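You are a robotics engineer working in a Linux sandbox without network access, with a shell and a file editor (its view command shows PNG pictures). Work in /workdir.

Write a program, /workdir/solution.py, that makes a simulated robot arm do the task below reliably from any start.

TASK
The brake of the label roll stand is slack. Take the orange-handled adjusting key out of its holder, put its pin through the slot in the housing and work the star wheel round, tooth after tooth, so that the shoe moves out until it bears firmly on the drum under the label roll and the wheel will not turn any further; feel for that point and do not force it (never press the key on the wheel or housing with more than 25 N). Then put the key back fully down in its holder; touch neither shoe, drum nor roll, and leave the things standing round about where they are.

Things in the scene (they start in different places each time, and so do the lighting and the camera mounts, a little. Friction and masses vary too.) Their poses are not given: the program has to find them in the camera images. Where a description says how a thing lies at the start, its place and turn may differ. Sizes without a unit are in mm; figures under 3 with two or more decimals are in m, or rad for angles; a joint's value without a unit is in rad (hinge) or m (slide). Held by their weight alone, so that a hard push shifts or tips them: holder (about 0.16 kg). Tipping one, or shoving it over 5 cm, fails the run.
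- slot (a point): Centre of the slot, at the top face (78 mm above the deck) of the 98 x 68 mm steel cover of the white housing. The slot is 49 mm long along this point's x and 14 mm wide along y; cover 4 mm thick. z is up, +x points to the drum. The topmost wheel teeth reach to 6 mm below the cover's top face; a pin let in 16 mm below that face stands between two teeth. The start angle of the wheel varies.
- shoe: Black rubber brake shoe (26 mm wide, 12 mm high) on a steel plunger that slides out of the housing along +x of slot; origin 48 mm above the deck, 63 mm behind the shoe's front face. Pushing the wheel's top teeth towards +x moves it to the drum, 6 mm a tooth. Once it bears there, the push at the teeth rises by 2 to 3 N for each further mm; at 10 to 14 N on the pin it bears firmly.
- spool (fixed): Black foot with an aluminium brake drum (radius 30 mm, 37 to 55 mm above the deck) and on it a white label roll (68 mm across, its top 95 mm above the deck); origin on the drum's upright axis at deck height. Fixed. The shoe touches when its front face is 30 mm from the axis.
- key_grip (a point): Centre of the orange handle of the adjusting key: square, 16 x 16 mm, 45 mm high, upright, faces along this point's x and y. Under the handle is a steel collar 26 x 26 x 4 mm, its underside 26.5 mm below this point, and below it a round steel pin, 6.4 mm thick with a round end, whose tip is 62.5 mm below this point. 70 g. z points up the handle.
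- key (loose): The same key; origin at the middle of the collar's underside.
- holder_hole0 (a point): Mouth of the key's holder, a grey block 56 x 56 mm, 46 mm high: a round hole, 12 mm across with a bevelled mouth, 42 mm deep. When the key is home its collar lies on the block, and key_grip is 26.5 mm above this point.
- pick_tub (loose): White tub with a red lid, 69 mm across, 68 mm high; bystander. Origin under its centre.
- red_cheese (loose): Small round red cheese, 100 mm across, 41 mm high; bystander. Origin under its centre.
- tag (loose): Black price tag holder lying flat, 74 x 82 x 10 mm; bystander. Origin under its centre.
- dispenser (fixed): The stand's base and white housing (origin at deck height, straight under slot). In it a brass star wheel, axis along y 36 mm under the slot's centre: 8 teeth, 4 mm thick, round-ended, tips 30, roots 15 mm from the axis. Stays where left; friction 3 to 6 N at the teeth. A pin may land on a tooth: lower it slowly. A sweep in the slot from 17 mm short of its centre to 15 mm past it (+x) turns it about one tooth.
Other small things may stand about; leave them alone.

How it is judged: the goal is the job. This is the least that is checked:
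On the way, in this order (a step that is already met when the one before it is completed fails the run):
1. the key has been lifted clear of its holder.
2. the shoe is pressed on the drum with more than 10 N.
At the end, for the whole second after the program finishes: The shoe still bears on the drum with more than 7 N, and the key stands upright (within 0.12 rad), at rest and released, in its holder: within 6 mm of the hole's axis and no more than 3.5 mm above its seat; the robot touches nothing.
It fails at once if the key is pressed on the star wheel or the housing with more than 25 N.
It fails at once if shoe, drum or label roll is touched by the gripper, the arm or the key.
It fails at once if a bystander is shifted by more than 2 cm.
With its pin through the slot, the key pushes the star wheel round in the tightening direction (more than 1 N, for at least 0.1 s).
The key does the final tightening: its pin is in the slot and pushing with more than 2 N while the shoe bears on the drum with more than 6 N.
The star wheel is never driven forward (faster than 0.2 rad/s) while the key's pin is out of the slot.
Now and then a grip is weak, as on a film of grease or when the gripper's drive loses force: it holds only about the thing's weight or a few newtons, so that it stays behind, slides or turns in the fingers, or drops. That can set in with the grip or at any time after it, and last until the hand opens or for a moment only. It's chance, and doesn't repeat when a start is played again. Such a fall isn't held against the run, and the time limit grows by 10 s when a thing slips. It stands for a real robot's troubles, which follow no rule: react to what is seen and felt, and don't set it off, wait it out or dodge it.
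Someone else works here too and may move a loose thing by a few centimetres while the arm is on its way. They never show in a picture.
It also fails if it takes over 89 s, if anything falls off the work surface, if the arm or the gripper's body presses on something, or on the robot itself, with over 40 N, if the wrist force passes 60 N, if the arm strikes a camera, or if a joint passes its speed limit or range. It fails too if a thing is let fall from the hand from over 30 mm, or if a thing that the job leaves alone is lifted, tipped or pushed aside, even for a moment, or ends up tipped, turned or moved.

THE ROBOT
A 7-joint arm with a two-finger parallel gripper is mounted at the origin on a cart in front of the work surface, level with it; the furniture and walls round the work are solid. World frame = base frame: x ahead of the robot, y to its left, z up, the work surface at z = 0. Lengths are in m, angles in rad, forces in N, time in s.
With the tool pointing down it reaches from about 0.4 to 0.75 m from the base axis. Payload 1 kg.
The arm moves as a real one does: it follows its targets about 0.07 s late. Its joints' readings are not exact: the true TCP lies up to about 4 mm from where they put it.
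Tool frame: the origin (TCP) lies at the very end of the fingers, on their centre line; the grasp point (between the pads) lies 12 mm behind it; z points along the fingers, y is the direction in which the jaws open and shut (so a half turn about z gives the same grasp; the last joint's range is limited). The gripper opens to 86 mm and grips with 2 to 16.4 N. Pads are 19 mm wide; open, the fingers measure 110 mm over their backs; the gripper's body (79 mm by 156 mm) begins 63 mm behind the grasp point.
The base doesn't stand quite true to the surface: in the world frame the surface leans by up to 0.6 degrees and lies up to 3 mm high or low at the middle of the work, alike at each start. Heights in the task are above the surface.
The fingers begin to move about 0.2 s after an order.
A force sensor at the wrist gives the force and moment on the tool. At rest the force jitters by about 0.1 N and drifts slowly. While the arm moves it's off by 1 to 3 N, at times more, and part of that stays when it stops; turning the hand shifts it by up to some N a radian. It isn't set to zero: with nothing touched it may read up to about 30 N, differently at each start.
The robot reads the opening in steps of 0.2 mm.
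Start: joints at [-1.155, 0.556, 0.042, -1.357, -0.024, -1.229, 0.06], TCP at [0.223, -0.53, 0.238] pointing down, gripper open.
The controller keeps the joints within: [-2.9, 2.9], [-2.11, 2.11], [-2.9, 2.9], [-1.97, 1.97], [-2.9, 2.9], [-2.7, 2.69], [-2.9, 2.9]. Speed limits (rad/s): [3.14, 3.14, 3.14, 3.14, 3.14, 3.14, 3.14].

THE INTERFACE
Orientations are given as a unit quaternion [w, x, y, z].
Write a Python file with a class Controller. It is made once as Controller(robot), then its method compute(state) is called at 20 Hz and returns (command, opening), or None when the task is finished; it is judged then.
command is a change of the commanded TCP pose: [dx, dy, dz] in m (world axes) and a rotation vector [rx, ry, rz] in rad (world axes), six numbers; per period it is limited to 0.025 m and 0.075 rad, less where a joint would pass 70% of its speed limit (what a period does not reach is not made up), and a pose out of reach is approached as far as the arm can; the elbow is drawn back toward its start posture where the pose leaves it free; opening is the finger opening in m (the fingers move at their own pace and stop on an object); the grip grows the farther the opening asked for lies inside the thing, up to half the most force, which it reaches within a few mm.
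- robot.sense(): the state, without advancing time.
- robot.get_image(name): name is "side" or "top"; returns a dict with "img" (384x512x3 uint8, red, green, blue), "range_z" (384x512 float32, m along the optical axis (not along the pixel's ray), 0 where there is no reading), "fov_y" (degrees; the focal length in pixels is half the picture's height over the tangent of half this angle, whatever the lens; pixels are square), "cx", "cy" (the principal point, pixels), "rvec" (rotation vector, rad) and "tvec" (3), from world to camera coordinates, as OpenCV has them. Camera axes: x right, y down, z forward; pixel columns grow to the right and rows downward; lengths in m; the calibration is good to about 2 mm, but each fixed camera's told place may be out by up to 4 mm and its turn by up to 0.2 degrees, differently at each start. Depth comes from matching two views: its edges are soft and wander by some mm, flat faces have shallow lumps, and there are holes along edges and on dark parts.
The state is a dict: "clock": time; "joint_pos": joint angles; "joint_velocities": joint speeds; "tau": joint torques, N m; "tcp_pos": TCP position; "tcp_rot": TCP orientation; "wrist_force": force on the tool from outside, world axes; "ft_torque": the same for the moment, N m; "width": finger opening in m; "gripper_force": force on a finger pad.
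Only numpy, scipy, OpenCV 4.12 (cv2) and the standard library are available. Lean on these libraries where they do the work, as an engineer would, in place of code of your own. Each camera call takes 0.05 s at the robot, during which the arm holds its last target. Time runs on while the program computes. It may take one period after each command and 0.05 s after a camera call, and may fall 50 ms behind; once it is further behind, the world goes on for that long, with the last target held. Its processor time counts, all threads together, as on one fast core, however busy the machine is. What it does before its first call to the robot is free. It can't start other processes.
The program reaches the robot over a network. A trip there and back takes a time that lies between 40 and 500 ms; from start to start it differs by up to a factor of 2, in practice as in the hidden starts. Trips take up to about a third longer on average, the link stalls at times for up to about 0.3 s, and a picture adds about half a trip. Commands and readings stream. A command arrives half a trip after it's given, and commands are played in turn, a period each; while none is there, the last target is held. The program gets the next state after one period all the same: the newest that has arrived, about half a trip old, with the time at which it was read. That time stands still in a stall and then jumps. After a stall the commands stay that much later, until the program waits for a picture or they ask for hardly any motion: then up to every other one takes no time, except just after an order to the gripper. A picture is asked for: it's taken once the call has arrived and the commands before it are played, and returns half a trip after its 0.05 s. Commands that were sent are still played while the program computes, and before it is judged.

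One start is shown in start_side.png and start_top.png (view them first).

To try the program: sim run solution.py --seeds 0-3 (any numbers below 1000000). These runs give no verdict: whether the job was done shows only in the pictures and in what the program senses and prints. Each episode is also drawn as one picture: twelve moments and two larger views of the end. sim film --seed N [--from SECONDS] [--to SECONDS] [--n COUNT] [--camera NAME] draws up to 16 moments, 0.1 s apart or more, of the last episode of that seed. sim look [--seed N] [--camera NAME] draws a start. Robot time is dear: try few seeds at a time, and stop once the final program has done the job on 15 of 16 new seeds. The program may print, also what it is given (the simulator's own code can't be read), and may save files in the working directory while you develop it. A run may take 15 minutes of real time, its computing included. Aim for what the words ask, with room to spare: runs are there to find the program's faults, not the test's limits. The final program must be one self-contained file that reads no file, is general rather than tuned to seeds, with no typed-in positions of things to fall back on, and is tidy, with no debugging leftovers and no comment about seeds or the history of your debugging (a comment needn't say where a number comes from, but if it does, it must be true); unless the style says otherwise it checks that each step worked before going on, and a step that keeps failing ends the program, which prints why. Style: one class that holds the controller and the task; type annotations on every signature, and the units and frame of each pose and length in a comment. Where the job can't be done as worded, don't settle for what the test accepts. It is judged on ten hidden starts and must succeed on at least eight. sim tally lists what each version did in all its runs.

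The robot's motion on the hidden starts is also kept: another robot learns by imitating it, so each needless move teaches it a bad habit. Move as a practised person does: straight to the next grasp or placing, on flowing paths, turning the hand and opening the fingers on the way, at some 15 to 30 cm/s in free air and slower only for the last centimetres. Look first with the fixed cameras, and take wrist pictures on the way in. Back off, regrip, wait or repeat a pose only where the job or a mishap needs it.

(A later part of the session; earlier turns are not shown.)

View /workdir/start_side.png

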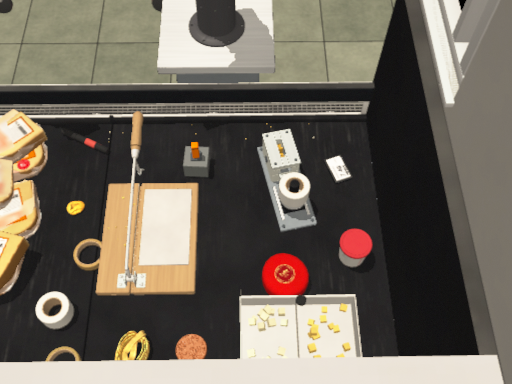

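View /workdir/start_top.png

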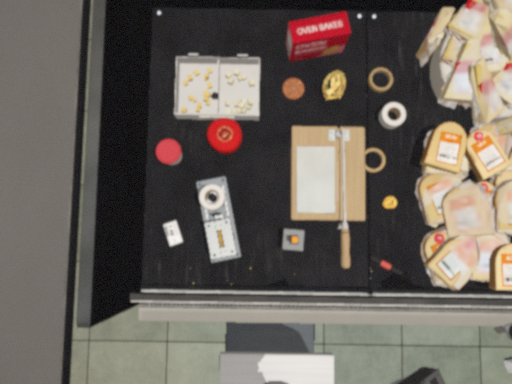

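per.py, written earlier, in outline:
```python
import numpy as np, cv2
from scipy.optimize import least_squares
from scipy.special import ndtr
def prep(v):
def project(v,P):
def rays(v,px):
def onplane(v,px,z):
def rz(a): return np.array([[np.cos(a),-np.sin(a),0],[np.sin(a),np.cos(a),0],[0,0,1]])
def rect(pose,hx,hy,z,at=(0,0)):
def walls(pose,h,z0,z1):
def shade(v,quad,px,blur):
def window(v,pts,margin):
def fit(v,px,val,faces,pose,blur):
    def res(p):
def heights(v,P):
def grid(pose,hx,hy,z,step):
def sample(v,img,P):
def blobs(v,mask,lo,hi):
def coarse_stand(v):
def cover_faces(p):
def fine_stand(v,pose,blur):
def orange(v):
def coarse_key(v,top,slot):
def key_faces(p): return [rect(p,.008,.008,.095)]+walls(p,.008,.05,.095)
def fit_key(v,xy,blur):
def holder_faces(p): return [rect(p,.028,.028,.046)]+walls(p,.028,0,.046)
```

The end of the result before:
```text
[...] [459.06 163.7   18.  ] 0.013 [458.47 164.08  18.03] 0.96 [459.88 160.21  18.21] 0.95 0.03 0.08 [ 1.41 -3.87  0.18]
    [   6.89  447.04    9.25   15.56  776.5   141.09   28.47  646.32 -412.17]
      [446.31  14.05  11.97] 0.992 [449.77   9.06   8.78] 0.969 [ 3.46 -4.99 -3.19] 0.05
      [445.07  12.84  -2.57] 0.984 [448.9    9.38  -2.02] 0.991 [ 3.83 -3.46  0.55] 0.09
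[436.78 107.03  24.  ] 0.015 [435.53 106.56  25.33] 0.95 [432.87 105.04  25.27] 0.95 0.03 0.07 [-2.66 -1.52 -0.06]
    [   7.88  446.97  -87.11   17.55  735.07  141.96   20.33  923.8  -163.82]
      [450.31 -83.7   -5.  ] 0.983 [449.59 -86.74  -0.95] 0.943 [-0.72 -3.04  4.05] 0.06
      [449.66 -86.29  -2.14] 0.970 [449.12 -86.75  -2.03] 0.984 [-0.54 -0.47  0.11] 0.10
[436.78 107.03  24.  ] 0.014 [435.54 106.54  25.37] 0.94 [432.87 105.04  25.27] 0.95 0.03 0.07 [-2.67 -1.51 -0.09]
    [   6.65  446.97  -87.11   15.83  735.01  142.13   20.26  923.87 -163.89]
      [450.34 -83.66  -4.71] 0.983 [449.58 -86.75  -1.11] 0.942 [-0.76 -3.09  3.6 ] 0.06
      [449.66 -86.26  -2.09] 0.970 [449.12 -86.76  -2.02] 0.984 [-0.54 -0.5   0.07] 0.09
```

```bash
cd /workdir; cat per.py > ex1.py; cat >> ex1.py <<'E'
import pickle
from scipy.spatial.transform import Rotation as Ro
def down(yaw): return Ro.from_euler('z',yaw-np.pi/2)*Ro.from_euler('x',np.pi)
class Controller:
    def __init__(s, robot):
        s.r=robot; s.st=robot.sense(); s.g=s.run(); s.log=[]; s.pics=[]; s.op=.086; s.tag=''
        s.p=np.array([.2233,-.52985,.23847]); s.R=Ro.from_rotvec(np.radians([1.14,0,0]))*Ro.from_quat(s.st['tcp_rot'],scalar_first=True); s.f0=np.zeros(3)
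    def step(s,p,Rn):
        c=np.r_[p-s.p,(Rn*s.R.inv()).as_rotvec()]; s.p=p.copy(); s.R=Rn
        s.log.append((s.st,s.p.copy(),s.R.as_quat(scalar_first=True),s.op,s.tag,s.f0)); yield c,s.op
    def move(s,p,yaw,T,lim=99):
        p0=s.p.copy(); R0=s.R; rv=(down(yaw)*R0.inv()).as_rotvec(); n=int(T*20)
        for i in range(1,n+1):
            t=i/n; u=t**3*(10-15*t+6*t*t) if lim==99 else t
            if np.linalg.norm(s.st['wrist_force']-s.f0)>lim: return True
            yield from s.step(p0+u*(np.array(p)-p0),Ro.from_rotvec(rv*u)*R0)
    def wait(s,n):
        for i in range(n): yield from s.step(s.p,s.R)
    def tare(s):
        yield from s.wait(8); s.f0=np.mean([l[0]['wrist_force'] for l in s.log[-3:]],0)
    def pic(s): s.pics.append((s.r.get_image('side'),s.r.sense(),s.tag))
    def run(s):
        top,side=prep(s.r.get_image('top')),prep(s.r.get_image('side'))
        a,_=fine_stand(top,coarse_stand(top)[0],1.1); b,_=fine_stand(side,a,.6); slot=(a+b)/2
        k=coarse_key(side,top,a); ks,_=fit_key(side,k,.6); key=ks.copy(); key[:2]+=(a-b)[:2]/2
        print(slot,key); s.op=.04
        yield from s.move([*key[:2],.17],key[2],3); yield from s.tare(); s.pic()
        s.tag='down'
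        yield from s.move([*key[:2],.07],key[2],1.0); yield from s.tare(); s.pic()
        yield from s.move([*key[:2],.04],key[2],4,lim=3); yield from s.wait(10)
        zt=s.st['tcp_pos'][2]; print('touch',zt); 
        zg=zt+.008
        yield from s.move([*key[:2],zg],key[2],.4); s.op=0; s.tag='close'; yield from s.wait(20); s.pic()
        s.tag='lift'
        yield from s.move([*key[:2],zg+.07],key[2],1); yield from s.tare(); s.pic()
        ex=rz(slot[2])[:,0]
        def P(x,dep): return np.array([*slot[:2],zg+.068-dep])+x*ex
        yield from s.move(P(-.013,-.025),slot[2],1.5); yield from s.tare(); s.pic()
        for i in range(5):
            s.tag='in'
            yield from s.move(P(-.013,.002),slot[2],.6); yield from s.tare()
            if (yield from s.move(P(-.013,.016),slot[2],1.7,lim=3)):
                print('landed'); yield from s.wait(10)
                yield from s.move(P(-.005,.003),slot[2],.6); yield from s.wait(8)
                if (yield from s.move(P(-.005,.016),slot[2],1.7,lim=3)): break
            s.tag='push'
            hit=yield from s.move(P(.015,.016),slot[2],3.5,lim=11)
            yield from s.wait(12); s.pic(); s.tag='out'
            if hit: yield from s.move(s.p-.008*ex,slot[2],.6)
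            yield from s.move(s.p+[0,0,.016],slot[2],.6)
            if hit: break
        yield from s.move(P(0,-.025),slot[2],.6); yield from s.tare(); s.pic()
        yield from s.move([*key[:2],zg+.07],key[2],1.5); yield from s.tare(); s.pic()
        s.tag='home'
        yield from s.move([*key[:2],zg-.003],key[2],4,lim=4); yield from s.wait(10); s.op=.04; yield from s.wait(15)
        yield from s.move([*key[:2],.17],key[2],1); s.pic()
        pickle.dump((s.log,s.pics,slot,key,top,side),open('/workdir/data/e1.pkl','wb'))
    def compute(s,state):
        s.st=state
        return next(s.g,None)
E
sim run ex1.py --seeds 1; cat > v5.py <<'E'
from per import *
import pickle
np.set_printoptions(linewidth=250,precision=1,suppress=True,floatmode='fixed')
log,pics,slot,key,top,side=pickle.load(open('data/e1.pkl','rb'))
R=rz(slot[2])
for i,(st,p,q,op,tag,f0) in enumerate(log):
    if tag in('',) or i%3 or (tag in('out','lift','in','home') and i%6): continue
    print('%.2f'%st['clock'],tag,(p-[*slot[:2],0])@R*1e3,(st['tcp_pos']-[*slot[:2],0])@R*1e3,(st['wrist_force']-f0)@R,st['ft_torque']@R*100,'%.1f %.1f'%(st['width']*1e3,st['gripper_force']))
rows=[]
for im,st,tag in pics:
    v=prep(im); c=project(v,st['tcp_pos']).astype(int); rows.append(im['img'][c[1]-25:c[1]+45,c[0]-28:c[0]+28]) 
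while len(rows)%5: rows.append(rows[0]*0)
cv2.imwrite('v0.png',cv2.resize(np.vstack([np.hstack(rows[i:i+5]) for i in range(0,len(rows),5)])[...,::-1],None,fx=6,fy=6,interpolation=cv2.INTER_CUBIC))
E
python v5.py
```

View /workdir/v0.png

```text
seed 1: ran (29.29 s, 0.21 s of it while the program computed)
  peaks (forces smoothed over 0.04 s; joint_speed as a share of its limit): {'wrist_N': 15.85, 'joint_speed': 0.33}
  printed:
        [   7.91646338  452.04398821 -103.76876517   17.2732943   921.79921388
     -162.75121715   17.84050675  775.53706411  108.78783743]
    [0.50821977 0.16028823 0.62836746] [ 0.45279852 -0.10053108 -0.1634761 ]
    touch 0.046566395221298636
    landed
seed 1 drawn, picture: /workdir/pics/film_8_1.png
1 run
4.21 down [-198.2 -178.4  169.1] [-198.4 -178.7  170.1] [-0.1 -0.1  0.1] [ 1.4 -3.6  5.1] 39.9 0.0
4.35 down [-198.2 -178.4  159.6] [-198.4 -178.7  170.1] [-0.3  0.2  0.4] [ 1.4 -3.2  5.2] 39.9 0.0
4.51 down [-198.2 -178.4  138.3] [-196.5 -180.8  166.9] [-0.3 -0.2  1.3] [ 0.9 -2.6  5.3] 39.9 0.0
4.66 down [-198.2 -178.4  110.7] [-196.4 -180.2  149.3] [-0.2 -0.7  0.6] [ 2.7 -1.2  4.0] 39.9 0.0
4.80 down [-198.2 -178.4   86.3] [-196.3 -180.2  124.4] [-0.1 -0.3  1.2] [ 0.1 -2.9  5.3] 39.9 0.0
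4.93 down [-198.2 -178.4   72.7] [-196.5 -179.8   99.5] [-0.7 -0.1  0.4] [ 0.9 -2.4  4.6] 39.9 0.0
5.10 down [-198.2 -178.4   70.0] [-196.9 -179.5   76.8] [ 0.3 -0.1  0.1] [-0.8 -3.9  5.0] 39.9 0.0
5.25 down [-198.2 -178.4   70.0] [-197.7 -179.0   69.9] [-0.2  0.1  0.0] [ 0.8 -2.6  4.5] 39.9 0.0
5.40 down [-198.2 -178.4   70.0] [-197.6 -179.0   70.0] [-0.3 -0.3  0.7] [ 0.7 -2.2  5.5] 39.9 0.0
5.55 down [-198.2 -178.4   69.6] [-197.9 -178.7   69.9] [ 0.1 -0.0  0.1] [ 0.4 -3.0  4.4] 39.9 0.0
5.92 down [-198.2 -178.4   68.5] [-198.0 -178.5   70.0] [-0.4  0.1 -0.1] [ 0.8 -1.7  4.7] 39.9 0.0
6.08 down [-198.2 -178.4   67.4] [-198.0 -178.6   69.7] [-0.0 -0.2  0.3] [ 0.7 -0.9  4.5] 39.9 0.0
6.23 down [-198.2 -178.4   66.2] [-198.2 -178.4   68.2] [-0.0  0.5 -0.3] [ 1.4 -2.7  4.1] 39.9 0.0
6.38 down [-198.2 -178.4   65.1] [-198.1 -178.4   66.8] [-0.3  0.4 -0.3] [ 1.3 -2.0  4.1] 39.9 0.0
6.53 down [-198.2 -178.4   64.0] [-198.1 -178.4   65.7] [ 0.1 -0.3 -0.2] [ 0.8 -2.6  4.5] 39.9 0.0
6.67 down [-198.2 -178.4   62.9] [-198.1 -178.4   64.6] [ 0.2 -0.0 -0.1] [ 0.7 -3.0  4.7] 39.9 0.0
6.83 down [-198.2 -178.4   61.8] [-198.2 -178.4   63.4] [ 0.3  0.2 -0.4] [ 1.2 -3.6  5.3] 39.9 0.0
6.98 down [-198.2 -178.4   60.6] [-198.2 -178.4   62.2] [ 0.4 -0.0 -0.2] [ 0.6 -2.7  4.9] 39.9 0.0
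7.12 down [-198.2 -178.4   59.5] [-198.1 -178.5   61.3] [0.1 0.3 0.1] [ 1.0 -2.8  5.1] 39.9 0.0
7.28 down [-198.2 -178.4   58.4] [-198.1 -178.4   60.1] [-0.1 -0.3 -0.2] [ 1.4 -2.6  5.6] 39.9 0.0
7.43 down [-198.2 -178.4   57.2] [-198.2 -178.4   58.9] [0.0 0.0 0.2] [ 0.7 -2.7  4.4] 39.9 0.0
7.58 down [-198.2 -178.4   56.1] [-198.1 -178.4   57.8] [-0.2  0.2  0.1] [ 0.4 -2.6  4.4] 39.9 0.0
7.72 down [-198.2 -178.4   55.0] [-198.2 -178.4   56.7] [ 0.2 -0.2  0.0] [ 0.2 -3.0  5.0] 39.9 0.0
7.88 down [-198.2 -178.4   53.9] [-198.1 -178.4   55.6] [ 0.3 -0.1 -0.1] [ 0.6 -3.1  5.8] 39.9 0.0
8.03 down [-198.2 -178.4   52.8] [-198.1 -178.4   54.4] [ 0.1 -0.2  0.1] [ 0.4 -1.9  4.9] 39.9 0.0
8.18 down [-198.2 -178.4   51.6] [-198.2 -178.4   53.4] [ 0.3 -0.0  0.3] [ 0.1 -2.8  5.0] 39.9 0.0
8.31 down [-198.2 -178.4   50.5] [-198.1 -178.4   52.4] [0.0 0.2 0.2] [ 0.8 -2.0  4.9] 39.9 0.0
8.47 down [-198.2 -178.4   49.4] [-198.1 -178.4   51.1] [ 0.1  0.0 -0.2] [ 0.6 -2.2  4.3] 39.9 0.0
8.62 down [-198.2 -178.4   48.2] [-198.1 -178.4   50.0] [0.2 0.1 0.0] [ 0.2 -1.6  3.9] 39.9 0.0
8.78 down [-198.2 -178.4   47.1] [-198.2 -178.4   48.9] [ 0.1  0.2 -0.2] [ 0.8 -2.8  4.3] 39.9 0.0
8.92 down [-198.2 -178.4   46.0] [-198.1 -178.4   47.8] [-0.3  0.5 -0.0] [ 0.9 -2.3  4.4] 39.9 0.0
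9.07 down [-198.2 -178.4   44.9] [-198.1 -178.4   46.7] [-0.1  0.4  2.2] [10.1 -2.2  4.2] 39.9 1.3
9.22 down [-198.2 -178.4   44.9] [-198.1 -178.5   46.6] [-0.2  1.8  8.2] [39.7  8.9  4.0] 39.9 4.1
9.38 down [-198.2 -178.4   44.9] [-198.1 -178.5   46.6] [-0.7  2.5 10.9] [52.9 13.0  3.7] 39.9 5.4
9.53 down [-198.2 -178.4   44.9] [-198.1 -178.5   46.6] [-0.6  2.3 10.6] [50.2 12.2  2.8] 39.9 5.3
9.67 down [-198.2 -178.4   45.9] [-198.1 -178.5   46.6] [-0.4  2.3 10.3] [48.6 12.5  3.3] 39.9 5.2
9.82 down [-198.2 -178.4   51.9] [-198.1 -178.5   46.6] [-0.3  2.2 10.2] [47.4 10.3  3.4] 39.9 5.0
9.97 down [-198.2 -178.4   54.6] [-198.1 -178.4   46.6] [0.7 0.6 6.7] [ 11.4 -13.2   3.9] 39.9 3.5
10.13 close [-198.2 -178.4   54.6] [-201.1 -175.7   49.5] [ 0.2 -0.3  0.2] [ 1.3 -1.6  5.7] 39.9 0.0
10.28 close [-198.2 -178.4   54.6] [-200.5 -176.1   51.9] [ 0.2 -0.4 -0.5] [ 1.0 -2.3  4.2] 39.9 0.0
10.43 close [-198.2 -178.4   54.6] [-198.9 -177.4   53.4] [ 0.3 -0.0  0.1] [ 0.4 -3.3  4.7] 32.6 0.0
10.57 close [-198.2 -178.4   54.6] [-198.6 -177.8   53.9] [ 0.4  0.1 -1.4] [-0.2 -5.1  5.5] 16.2 8.1
10.72 close [-198.2 -178.4   54.6] [-198.4 -178.0   54.2] [ 0.2  0.0 -1.4] [ 2.7 -4.5  5.3] 16.2 8.1
10.88 close [-198.2 -178.4   54.6] [-198.3 -178.3   54.5] [ 0.4 -0.0 -1.1] [ 1.5 -4.2  5.5] 16.2 8.1
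11.39 lift [-198.2 -178.4   58.6] [-198.1 -178.3   54.6] [ 0.5 -0.2 -1.3] [ 2.0 -3.6  6.1] 16.2 8.1
11.69 lift [-198.2 -178.4   89.6] [-198.4 -178.2   63.1] [-0.3  0.0 -2.0] [ 0.8 -4.0  4.7] 16.2 8.1
12.00 lift [-198.2 -178.4  120.5] [-198.0 -178.4  100.0] [ 0.3 -1.1 -1.5] [ 1.7 -2.8  4.9] 16.2 8.1
12.29 lift [-198.2 -178.4  124.6] [-197.9 -178.6  124.0] [ 0.2 -0.1 -0.4] [ 1.5 -3.4  4.7] 16.2 8.1
12.59 lift [-198.2 -178.4  124.6] [-198.3 -178.2  124.7] [ 0.4  0.4 -0.7] [ 1.4 -2.7  4.3] 16.2 8.1
13.12 lift [-187.4 -168.1  125.9] [-198.1 -178.6  124.9] [ 0.2 -0.2 -0.1] [ 0.5 -2.2  4.8] 16.0 8.2
13.42 lift [-139.4 -121.8  131.9] [-178.6 -163.8  128.2] [-0.7 -1.2 -0.8] [-4.0 -2.2  3.6] 16.0 8.2
13.72 lift [-71.8 -56.6 140.3] [-123.5 -103.1  133.3] [-0.6 -0.5 -1.6] [6.7 2.2 2.2] 16.0 8.2
14.03 lift [-23.7 -10.3 146.2] [-55.4 -39.6 145.6] [ 0.0 -0.2 -0.7] [ 7.4 -3.0 -0.3] 16.0 8.2
14.32 lift [-13.0  -0.0 147.6] [-18.0  -4.0 147.9] [ 0.9  0.4 -0.4] [ 8.6 -3.9 -0.5] 16.0 8.2
14.62 lift [-13.0  -0.0 147.6] [-12.1   1.6 147.5] [ 1.0  0.3 -0.6] [ 8.8 -1.6 -0.5] 16.0 8.2
15.12 in [-13.0  -0.0 141.9] [-12.9   0.0 147.5] [-0.2 -0.0  0.2] [ 5.5 -0.4 -1.7] 16.0 8.2
15.41 in [-13.0  -0.0 121.5] [ -9.8  -0.9 139.7] [ 0.3 -0.4  1.1] [ 4.1 -0.6 -0.5] 16.0 8.2
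15.72 in [-13.0  -0.0 120.6] [-12.7   0.0 120.2] [-0.4  0.0 -0.3] [ 6.4  0.6 -0.9] 16.0 8.2
16.02 in [-13.0  -0.0 119.7] [-13.5   0.1 120.8] [-0.1 -0.2  0.6] [ 4.5 -0.0 -2.5] 16.0 8.2
16.33 in [-13.0  -0.0 117.3] [-15.1   0.3 118.5] [-0.4 -0.2  1.9] [ 5.0 16.0 -1.9] 16.0 8.2
16.62 in [-13.0  -0.0 116.9] [-16.3  -0.3 116.2] [-3.4 -0.2  2.8] [-0.9 87.9 -4.3] 16.0 8.2
16.93 in [-13.0  -0.0 116.9] [-14.3  -0.1 116.5] [-3.8 -0.5  1.8] [-3.1 99.4 -6.0] 16.0 8.3
17.21 in [ -7.8   0.0 118.6] [-12.9  -0.1 117.0] [-4.0 -0.0  2.1] [-3.3 99.3 -5.4] 16.0 8.3
17.52 in [ -5.0   0.0 119.6] [ -5.9   0.3 118.7] [-3.0 -0.6  0.8] [ 2.1 83.7 -4.1] 16.0 8.3
17.83 in [ -5.0   0.0 119.6] [ -3.7   0.2 120.0] [-2.1  0.3  2.1] [ 7.6 59.8 -3.3] 16.0 8.2
18.12 in [ -5.0   0.0 117.7] [ -3.9   0.1 119.9] [-1.4  0.3  2.5] [11.1 42.6 -2.6] 16.0 8.2
18.43 in [ -2.5   0.0 132.6] [ -5.1   0.1 117.6] [-1.6 -0.3  0.5] [ 2.2 37.8 -3.4] 16.0 8.2
18.73 in [  0.0   0.0 147.6] [ -1.4   0.0 133.8] [-0.5 -0.8  0.6] [ 4.7 -0.5 -1.4] 16.0 8.2
19.02 in [  0.0   0.0 147.6] [  0.3   0.3 147.3] [-0.2 -0.4  0.1] [ 5.0  1.2 -1.9] 16.0 8.2
19.57 in [ -3.8  -3.4 147.1] [  0.1   0.0 147.8] [ 0.5 -0.1 -0.0] [ 4.6 -0.5 -1.3] 16.0 8.2
19.88 in [-41.6 -37.4 142.7] [ -5.6  -5.8 147.5] [1.1 1.1 0.5] [12.3 -5.8 -0.7] 16.0 8.2
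20.18 in [-111.4 -100.3  134.6] [-56.7 -51.4 141.5] [0.6 1.2 1.4] [ 6.5 -3.2  0.8] 16.0 8.2
20.47 in [-174.0 -156.7  127.4] [-128.1 -115.8  133.9] [ 0.2 -0.5 -1.5] [ 2.0 -1.2  3.0] 16.0 8.2
20.79 in [-197.6 -177.9  124.6] [-186.7 -169.7  130.7] [-0.8  0.3  1.0] [-1.3  2.1  4.7] 16.0 8.2
21.09 in [-198.2 -178.4  124.6] [-198.5 -178.1  125.2] [-0.6  0.1  0.1] [ 1.7 -1.3  5.4] 16.0 8.2
21.60 home [-198.2 -178.4  122.7] [-199.3 -179.2  124.9] [-0.4  0.0  0.3] [ 1.1 -2.1  5.1] 16.0 8.2
21.91 home [-198.2 -178.4  117.3] [-197.8 -178.9  121.3] [-0.9  0.4  0.2] [ 2.9 -2.0  4.7] 16.0 8.2
22.19 home [-198.2 -178.4  111.8] [-198.2 -178.7  116.0] [0.0 0.3 0.2] [ 1.8 -3.5  4.9] 16.0 8.2
22.50 home [-198.2 -178.4  106.3] [-198.4 -178.8  110.3] [-0.4  0.2  0.6] [ 1.8 -3.1  3.9] 16.0 8.2
22.81 home [-198.2 -178.4  100.8] [-198.3 -178.6  104.7] [0.2 0.1 0.5] [ 2.3 -3.5  4.5] 16.0 8.2
23.10 home [-198.2 -178.4   95.4] [-198.2 -178.4   99.5] [-0.1  0.8  0.1] [ 2.4 -3.0  4.6] 16.0 8.2
23.40 home [-198.2 -178.4   89.9] [-198.1 -178.5   94.1] [-0.2 -0.1  0.3] [ 1.5 -3.4  5.4] 16.0 8.2
23.69 home [-198.2 -178.4   84.4] [-198.1 -178.5   88.8] [0.2 0.0 0.1] [ 1.9 -3.8  5.7] 16.0 8.2
24.00 home [-198.2 -178.4   78.9] [-198.1 -178.5   83.2] [0.4 0.6 0.2] [ 1.6 -3.1  4.7] 16.0 8.2
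24.31 home [-198.2 -178.4   73.5] [-198.1 -178.5   77.6] [-0.1 -0.0  0.5] [ 2.1 -3.3  3.9] 16.0 8.2
24.59 home [-198.2 -178.4   68.0] [-198.1 -178.5   72.4] [-0.1 -0.0  0.0] [ 1.6 -3.8  5.4] 16.0 8.2
24.91 home [-198.2 -178.4   62.5] [-198.1 -178.5   66.6] [-0.0 -0.1  0.1] [ 1.2 -3.7  5.6] 16.0 8.2
25.19 home [-198.2 -178.4   57.0] [-198.1 -178.5   61.4] [ 0.1 -0.2  0.5] [ 0.9 -3.2  4.9] 16.0 8.2
25.51 home [-198.2 -178.4   55.2] [-197.2 -179.6   58.0] [ 0.2  2.9 15.2] [49.8 21.3  1.4] 16.0 8.2
25.79 home [-198.2 -178.4   55.2] [-197.2 -179.6   58.0] [-0.1  3.1 15.5] [49.8 19.7  1.7] 16.0 8.2
26.11 home [-198.2 -178.4   55.2] [-197.2 -179.6   58.0] [-0.1  3.2 15.8] [50.7 20.4  2.6] 16.0 8.2
26.39 home [-198.2 -178.4   55.2] [-197.9 -178.6   55.1] [ 0.1 -0.2  0.9] [-1.4 -5.5  5.2] 38.8 0.0
26.71 home [-198.2 -178.4   58.3] [-198.2 -178.5   55.2] [-0.5  0.2  1.5] [ 0.7 -1.5  4.9] 39.9 0.0
27.00 home [-198.2 -178.4  101.9] [-200.7 -175.0   56.9] [-0.8  1.0  1.4] [7.0 2.9 4.3] 39.9 0.0
27.31 home [-198.2 -178.4  158.1] [-199.8 -175.6  100.3] [-0.5  0.1  1.5] [ 1.6 -1.6  5.1] 39.9 0.0
```

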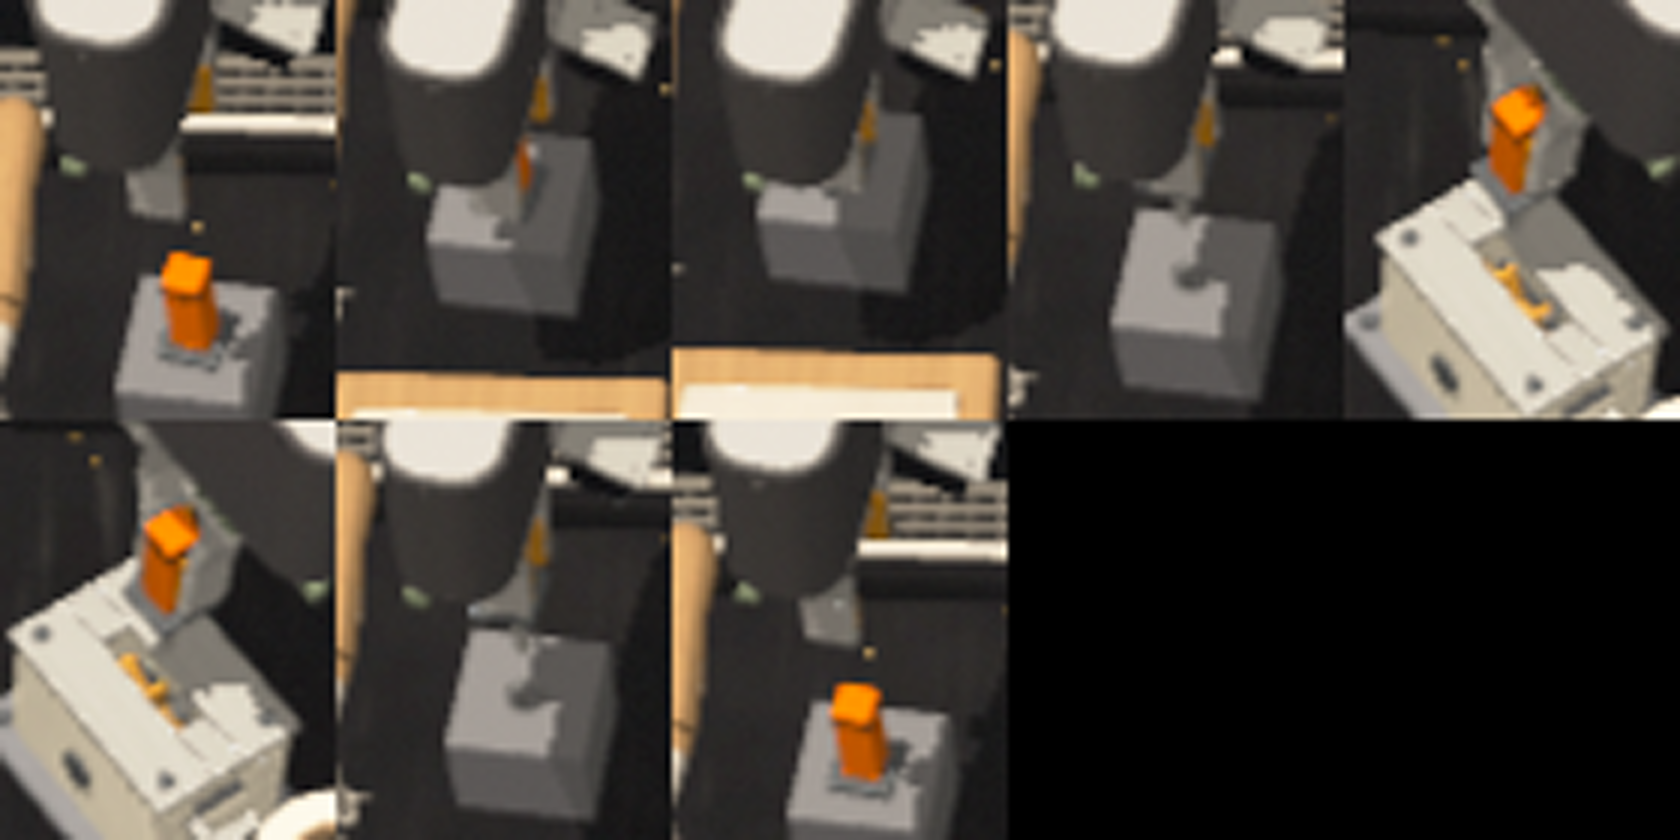

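```bash
cd /workdir; cat > v6.py <<'E'
from per import *
import pickle
from scipy.spatial.transform import Rotation as Ro
np.set_printoptions(linewidth=250,precision=1,suppress=True,floatmode='fixed')
log,pics,slot,key,top,side=pickle.load(open('data/e1.pkl','rb'))
R=rz(slot[2])
for i,(st,p,q,op,tag,f0) in enumerate(log):
    t=st['clock']
    if not(16<t<16.8 or 25<t<25.7 or 26.1<t<26.5): continue
    e=np.degrees((Ro.from_quat(st['tcp_rot'],scalar_first=True)*Ro.from_quat(q,scalar_first=True).inv()).as_rotvec())
    print('%.2f'%st['clock'],tag,(p-[*slot[:2],0])@R*1e3,(st['tcp_pos']-[*slot[:2],0])@R*1e3,e@R,(st['wrist_force']-f0)@R,st['ft_torque']@R*100,'%.1f %.1f'%(st['width']*1e3,st['gripper_force']))
print(Ro.from_quat(log[0][2],scalar_first=True).as_matrix()*100)
E
python v6.py; sim film --seed 1 --from 12 --to 26 --n 6 --camera foo; sim film --seed 1 --from 12 --to 26 --n 6
```

View /workdir/pics/film_8_1.png

```text
16.02 in [-13.0  -0.0 119.7] [-13.5   0.1 120.8] [-2.2  0.6 -0.0] [-0.1 -0.2  0.6] [ 4.5 -0.0 -2.5] 16.0 8.2
16.07 in [-13.0  -0.0 119.3] [-14.0   0.3 120.3] [-2.2  0.7 -0.0] [-0.3 -0.3  0.0] [ 5.2 -0.2 -1.8] 16.0 8.2
16.12 in [-13.0  -0.0 118.9] [-14.3   0.4 119.9] [-2.2  0.7 -0.0] [-0.2 -0.4  0.1] [ 4.6  0.5 -1.1] 16.0 8.2
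16.17 in [-13.0  -0.0 118.5] [-14.4   0.4 119.8] [-2.2  0.7 -0.0] [ 0.1 -0.3  0.4] [ 4.4  0.9 -1.1] 16.0 8.2
16.23 in [-13.0  -0.0 118.1] [-14.6   0.4 119.4] [-2.2  0.7 -0.0] [-0.1 -0.1  0.5] [ 4.0  0.3 -2.1] 16.0 8.2
16.27 in [-13.0  -0.0 117.7] [-14.8   0.4 118.9] [-2.2  0.8 -0.0] [0.2 0.0 1.0] [ 4.3  6.2 -2.0] 16.0 8.2
16.33 in [-13.0  -0.0 117.3] [-15.1   0.3 118.5] [-2.2  0.8 -0.0] [-0.4 -0.2  1.9] [ 5.0 16.0 -1.9] 16.0 8.2
16.38 in [-13.0  -0.0 116.9] [-15.4   0.2 118.2] [-2.2  0.9 -0.1] [-1.0 -0.4  2.3] [ 4.3 27.1 -2.0] 16.0 8.2
16.43 in [-13.0  -0.0 116.9] [-15.6   0.0 117.9] [-2.2  0.9 -0.1] [-1.6 -0.2  3.0] [ 5.8 43.2 -2.4] 16.0 8.2
16.48 in [-13.0  -0.0 116.9] [-15.8  -0.1 117.6] [-2.2  0.9 -0.1] [-2.5 -0.2  3.3] [ 5.5 57.6 -3.5] 16.0 8.2
16.53 in [-13.0  -0.0 116.9] [-15.9  -0.2 117.2] [-2.2  1.0 -0.1] [-2.7  0.1  3.5] [ 4.7 71.2 -4.2] 16.0 8.2
16.57 in [-13.0  -0.0 116.9] [-16.1  -0.3 116.8] [-2.2  1.0 -0.1] [-3.0 -0.2  3.3] [ 2.6 81.5 -4.4] 16.0 8.2
16.62 in [-13.0  -0.0 116.9] [-16.3  -0.3 116.2] [-2.2  1.0 -0.1] [-3.4 -0.2  2.8] [-0.9 87.9 -4.3] 16.0 8.2
16.68 in [-13.0  -0.0 116.9] [-16.4  -0.3 115.8] [-2.2  1.0 -0.1] [-4.0 -0.3  1.9] [-2.6 92.6 -5.0] 16.0 8.2
16.72 in [-13.0  -0.0 116.9] [-16.3  -0.2 115.7] [-2.2  1.0 -0.1] [-3.8 -0.2  1.4] [-3.6 95.3 -5.7] 16.0 8.3
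16.77 in [-13.0  -0.0 116.9] [-16.0  -0.1 115.8] [-2.2  1.0 -0.1] [-4.2 -0.5  1.3] [-3.5 98.6 -5.1] 16.0 8.3
25.04 home [-198.2 -178.4   59.8] [-198.1 -178.5   64.2] [-1.2  2.0 -0.0] [-0.0 -0.0  0.4] [ 1.6 -2.7  4.9] 16.0 8.2
25.09 home [-198.2 -178.4   58.9] [-198.1 -178.5   63.3] [-1.2  2.0 -0.0] [ 0.4 -0.2  0.5] [ 1.1 -3.1  5.4] 16.0 8.2
25.15 home [-198.2 -178.4   58.0] [-198.1 -178.5   62.2] [-1.2  2.0 -0.0] [0.3 0.0 0.5] [ 1.3 -3.0  5.2] 16.0 8.2
25.19 home [-198.2 -178.4   57.0] [-198.1 -178.5   61.4] [-1.2  2.0 -0.0] [ 0.1 -0.2  0.5] [ 0.9 -3.2  4.9] 16.0 8.2
25.25 home [-198.2 -178.4   56.1] [-198.1 -178.5   60.4] [-1.2  2.0 -0.0] [0.1 0.3 0.5] [ 1.6 -3.9  4.4] 16.0 8.2
25.30 home [-198.2 -178.4   55.2] [-198.1 -178.5   59.5] [-1.2  2.0 -0.0] [0.2 0.2 0.5] [ 1.4 -3.2  4.9] 16.0 8.2
25.35 home [-198.2 -178.4   55.2] [-198.1 -178.4   58.8] [-1.1  2.0 -0.0] [-0.2  1.3  5.3] [18.1  9.2  2.7] 16.0 8.2
25.40 home [-198.2 -178.4   55.2] [-197.9 -178.8   58.8] [-1.2  2.0 -0.1] [-0.3  1.9  8.3] [26.4 11.2  1.5] 16.0 8.2
25.45 home [-198.2 -178.4   55.2] [-197.5 -179.3   58.4] [-1.3  1.9 -0.0] [-0.2  1.7  9.2] [25.6 12.4  2.4] 16.0 8.2
25.51 home [-198.2 -178.4   55.2] [-197.2 -179.6   58.0] [-1.3  1.9 -0.0] [ 0.2  2.9 15.2] [49.8 21.3  1.4] 16.0 8.2
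25.56 home [-198.2 -178.4   55.2] [-197.2 -179.6   58.0] [-1.3  1.9 -0.0] [-0.1  3.0 15.4] [48.6 18.0  1.8] 16.0 8.2
25.60 home [-198.2 -178.4   55.2] [-197.2 -179.6   58.0] [-1.3  1.9 -0.0] [-0.1  3.3 16.1] [52.0 22.0  1.2] 16.0 8.2
25.66 home [-198.2 -178.4   55.2] [-197.2 -179.6   58.0] [-1.3  1.9 -0.0] [-0.2  3.2 15.8] [51.2 21.5  2.0] 16.0 8.2
26.11 home [-198.2 -178.4   55.2] [-197.2 -179.6   58.0] [-1.3  1.9 -0.0] [-0.1  3.2 15.8] [50.7 20.4  2.6] 16.0 8.2
26.16 home [-198.2 -178.4   55.2] [-197.2 -179.6   58.0] [-1.3  1.9 -0.0] [-0.0  3.0 15.6] [50.7 20.8  2.2] 16.0 8.2
26.21 home [-198.2 -178.4   55.2] [-196.7 -180.1   56.9] [-1.4  1.8 -0.0] [ 1.7 -1.2  1.0] [-10.3 -11.4   6.2] 18.0 0.0
26.25 home [-198.2 -178.4   55.2] [-197.7 -179.1   55.3] [-1.3  1.9 -0.0] [ 0.7 -1.1 -0.2] [-3.9 -5.8  6.0] 23.4 0.0
26.31 home [-198.2 -178.4   55.2] [-198.5 -178.3   55.1] [-1.2  2.0 -0.1] [-0.4 -0.1  1.1] [2.2 1.2 5.1] 32.8 0.0
26.36 home [-198.2 -178.4   55.2] [-197.8 -178.8   55.3] [-1.2  1.9 -0.0] [ 0.5 -0.3  1.2] [-2.2 -5.8  5.1] 37.5 0.0
26.39 home [-198.2 -178.4   55.2] [-197.9 -178.6   55.1] [-1.2  2.0 -0.0] [ 0.1 -0.2  0.9] [-1.4 -5.5  5.2] 38.8 0.0
26.45 home [-198.2 -178.4   55.2] [-198.5 -178.2   55.0] [-1.1  2.0 -0.1] [-0.8  0.3  1.0] [3.0 1.2 5.2] 39.6 0.0
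[[ 38.9 -92.1  -0.6]
 [-92.0 -38.9   4.0]
 [ -3.9  -1.0 -99.9]]
picture: /workdir/pics/part_0_1.png
refused: cameras: side, top
```

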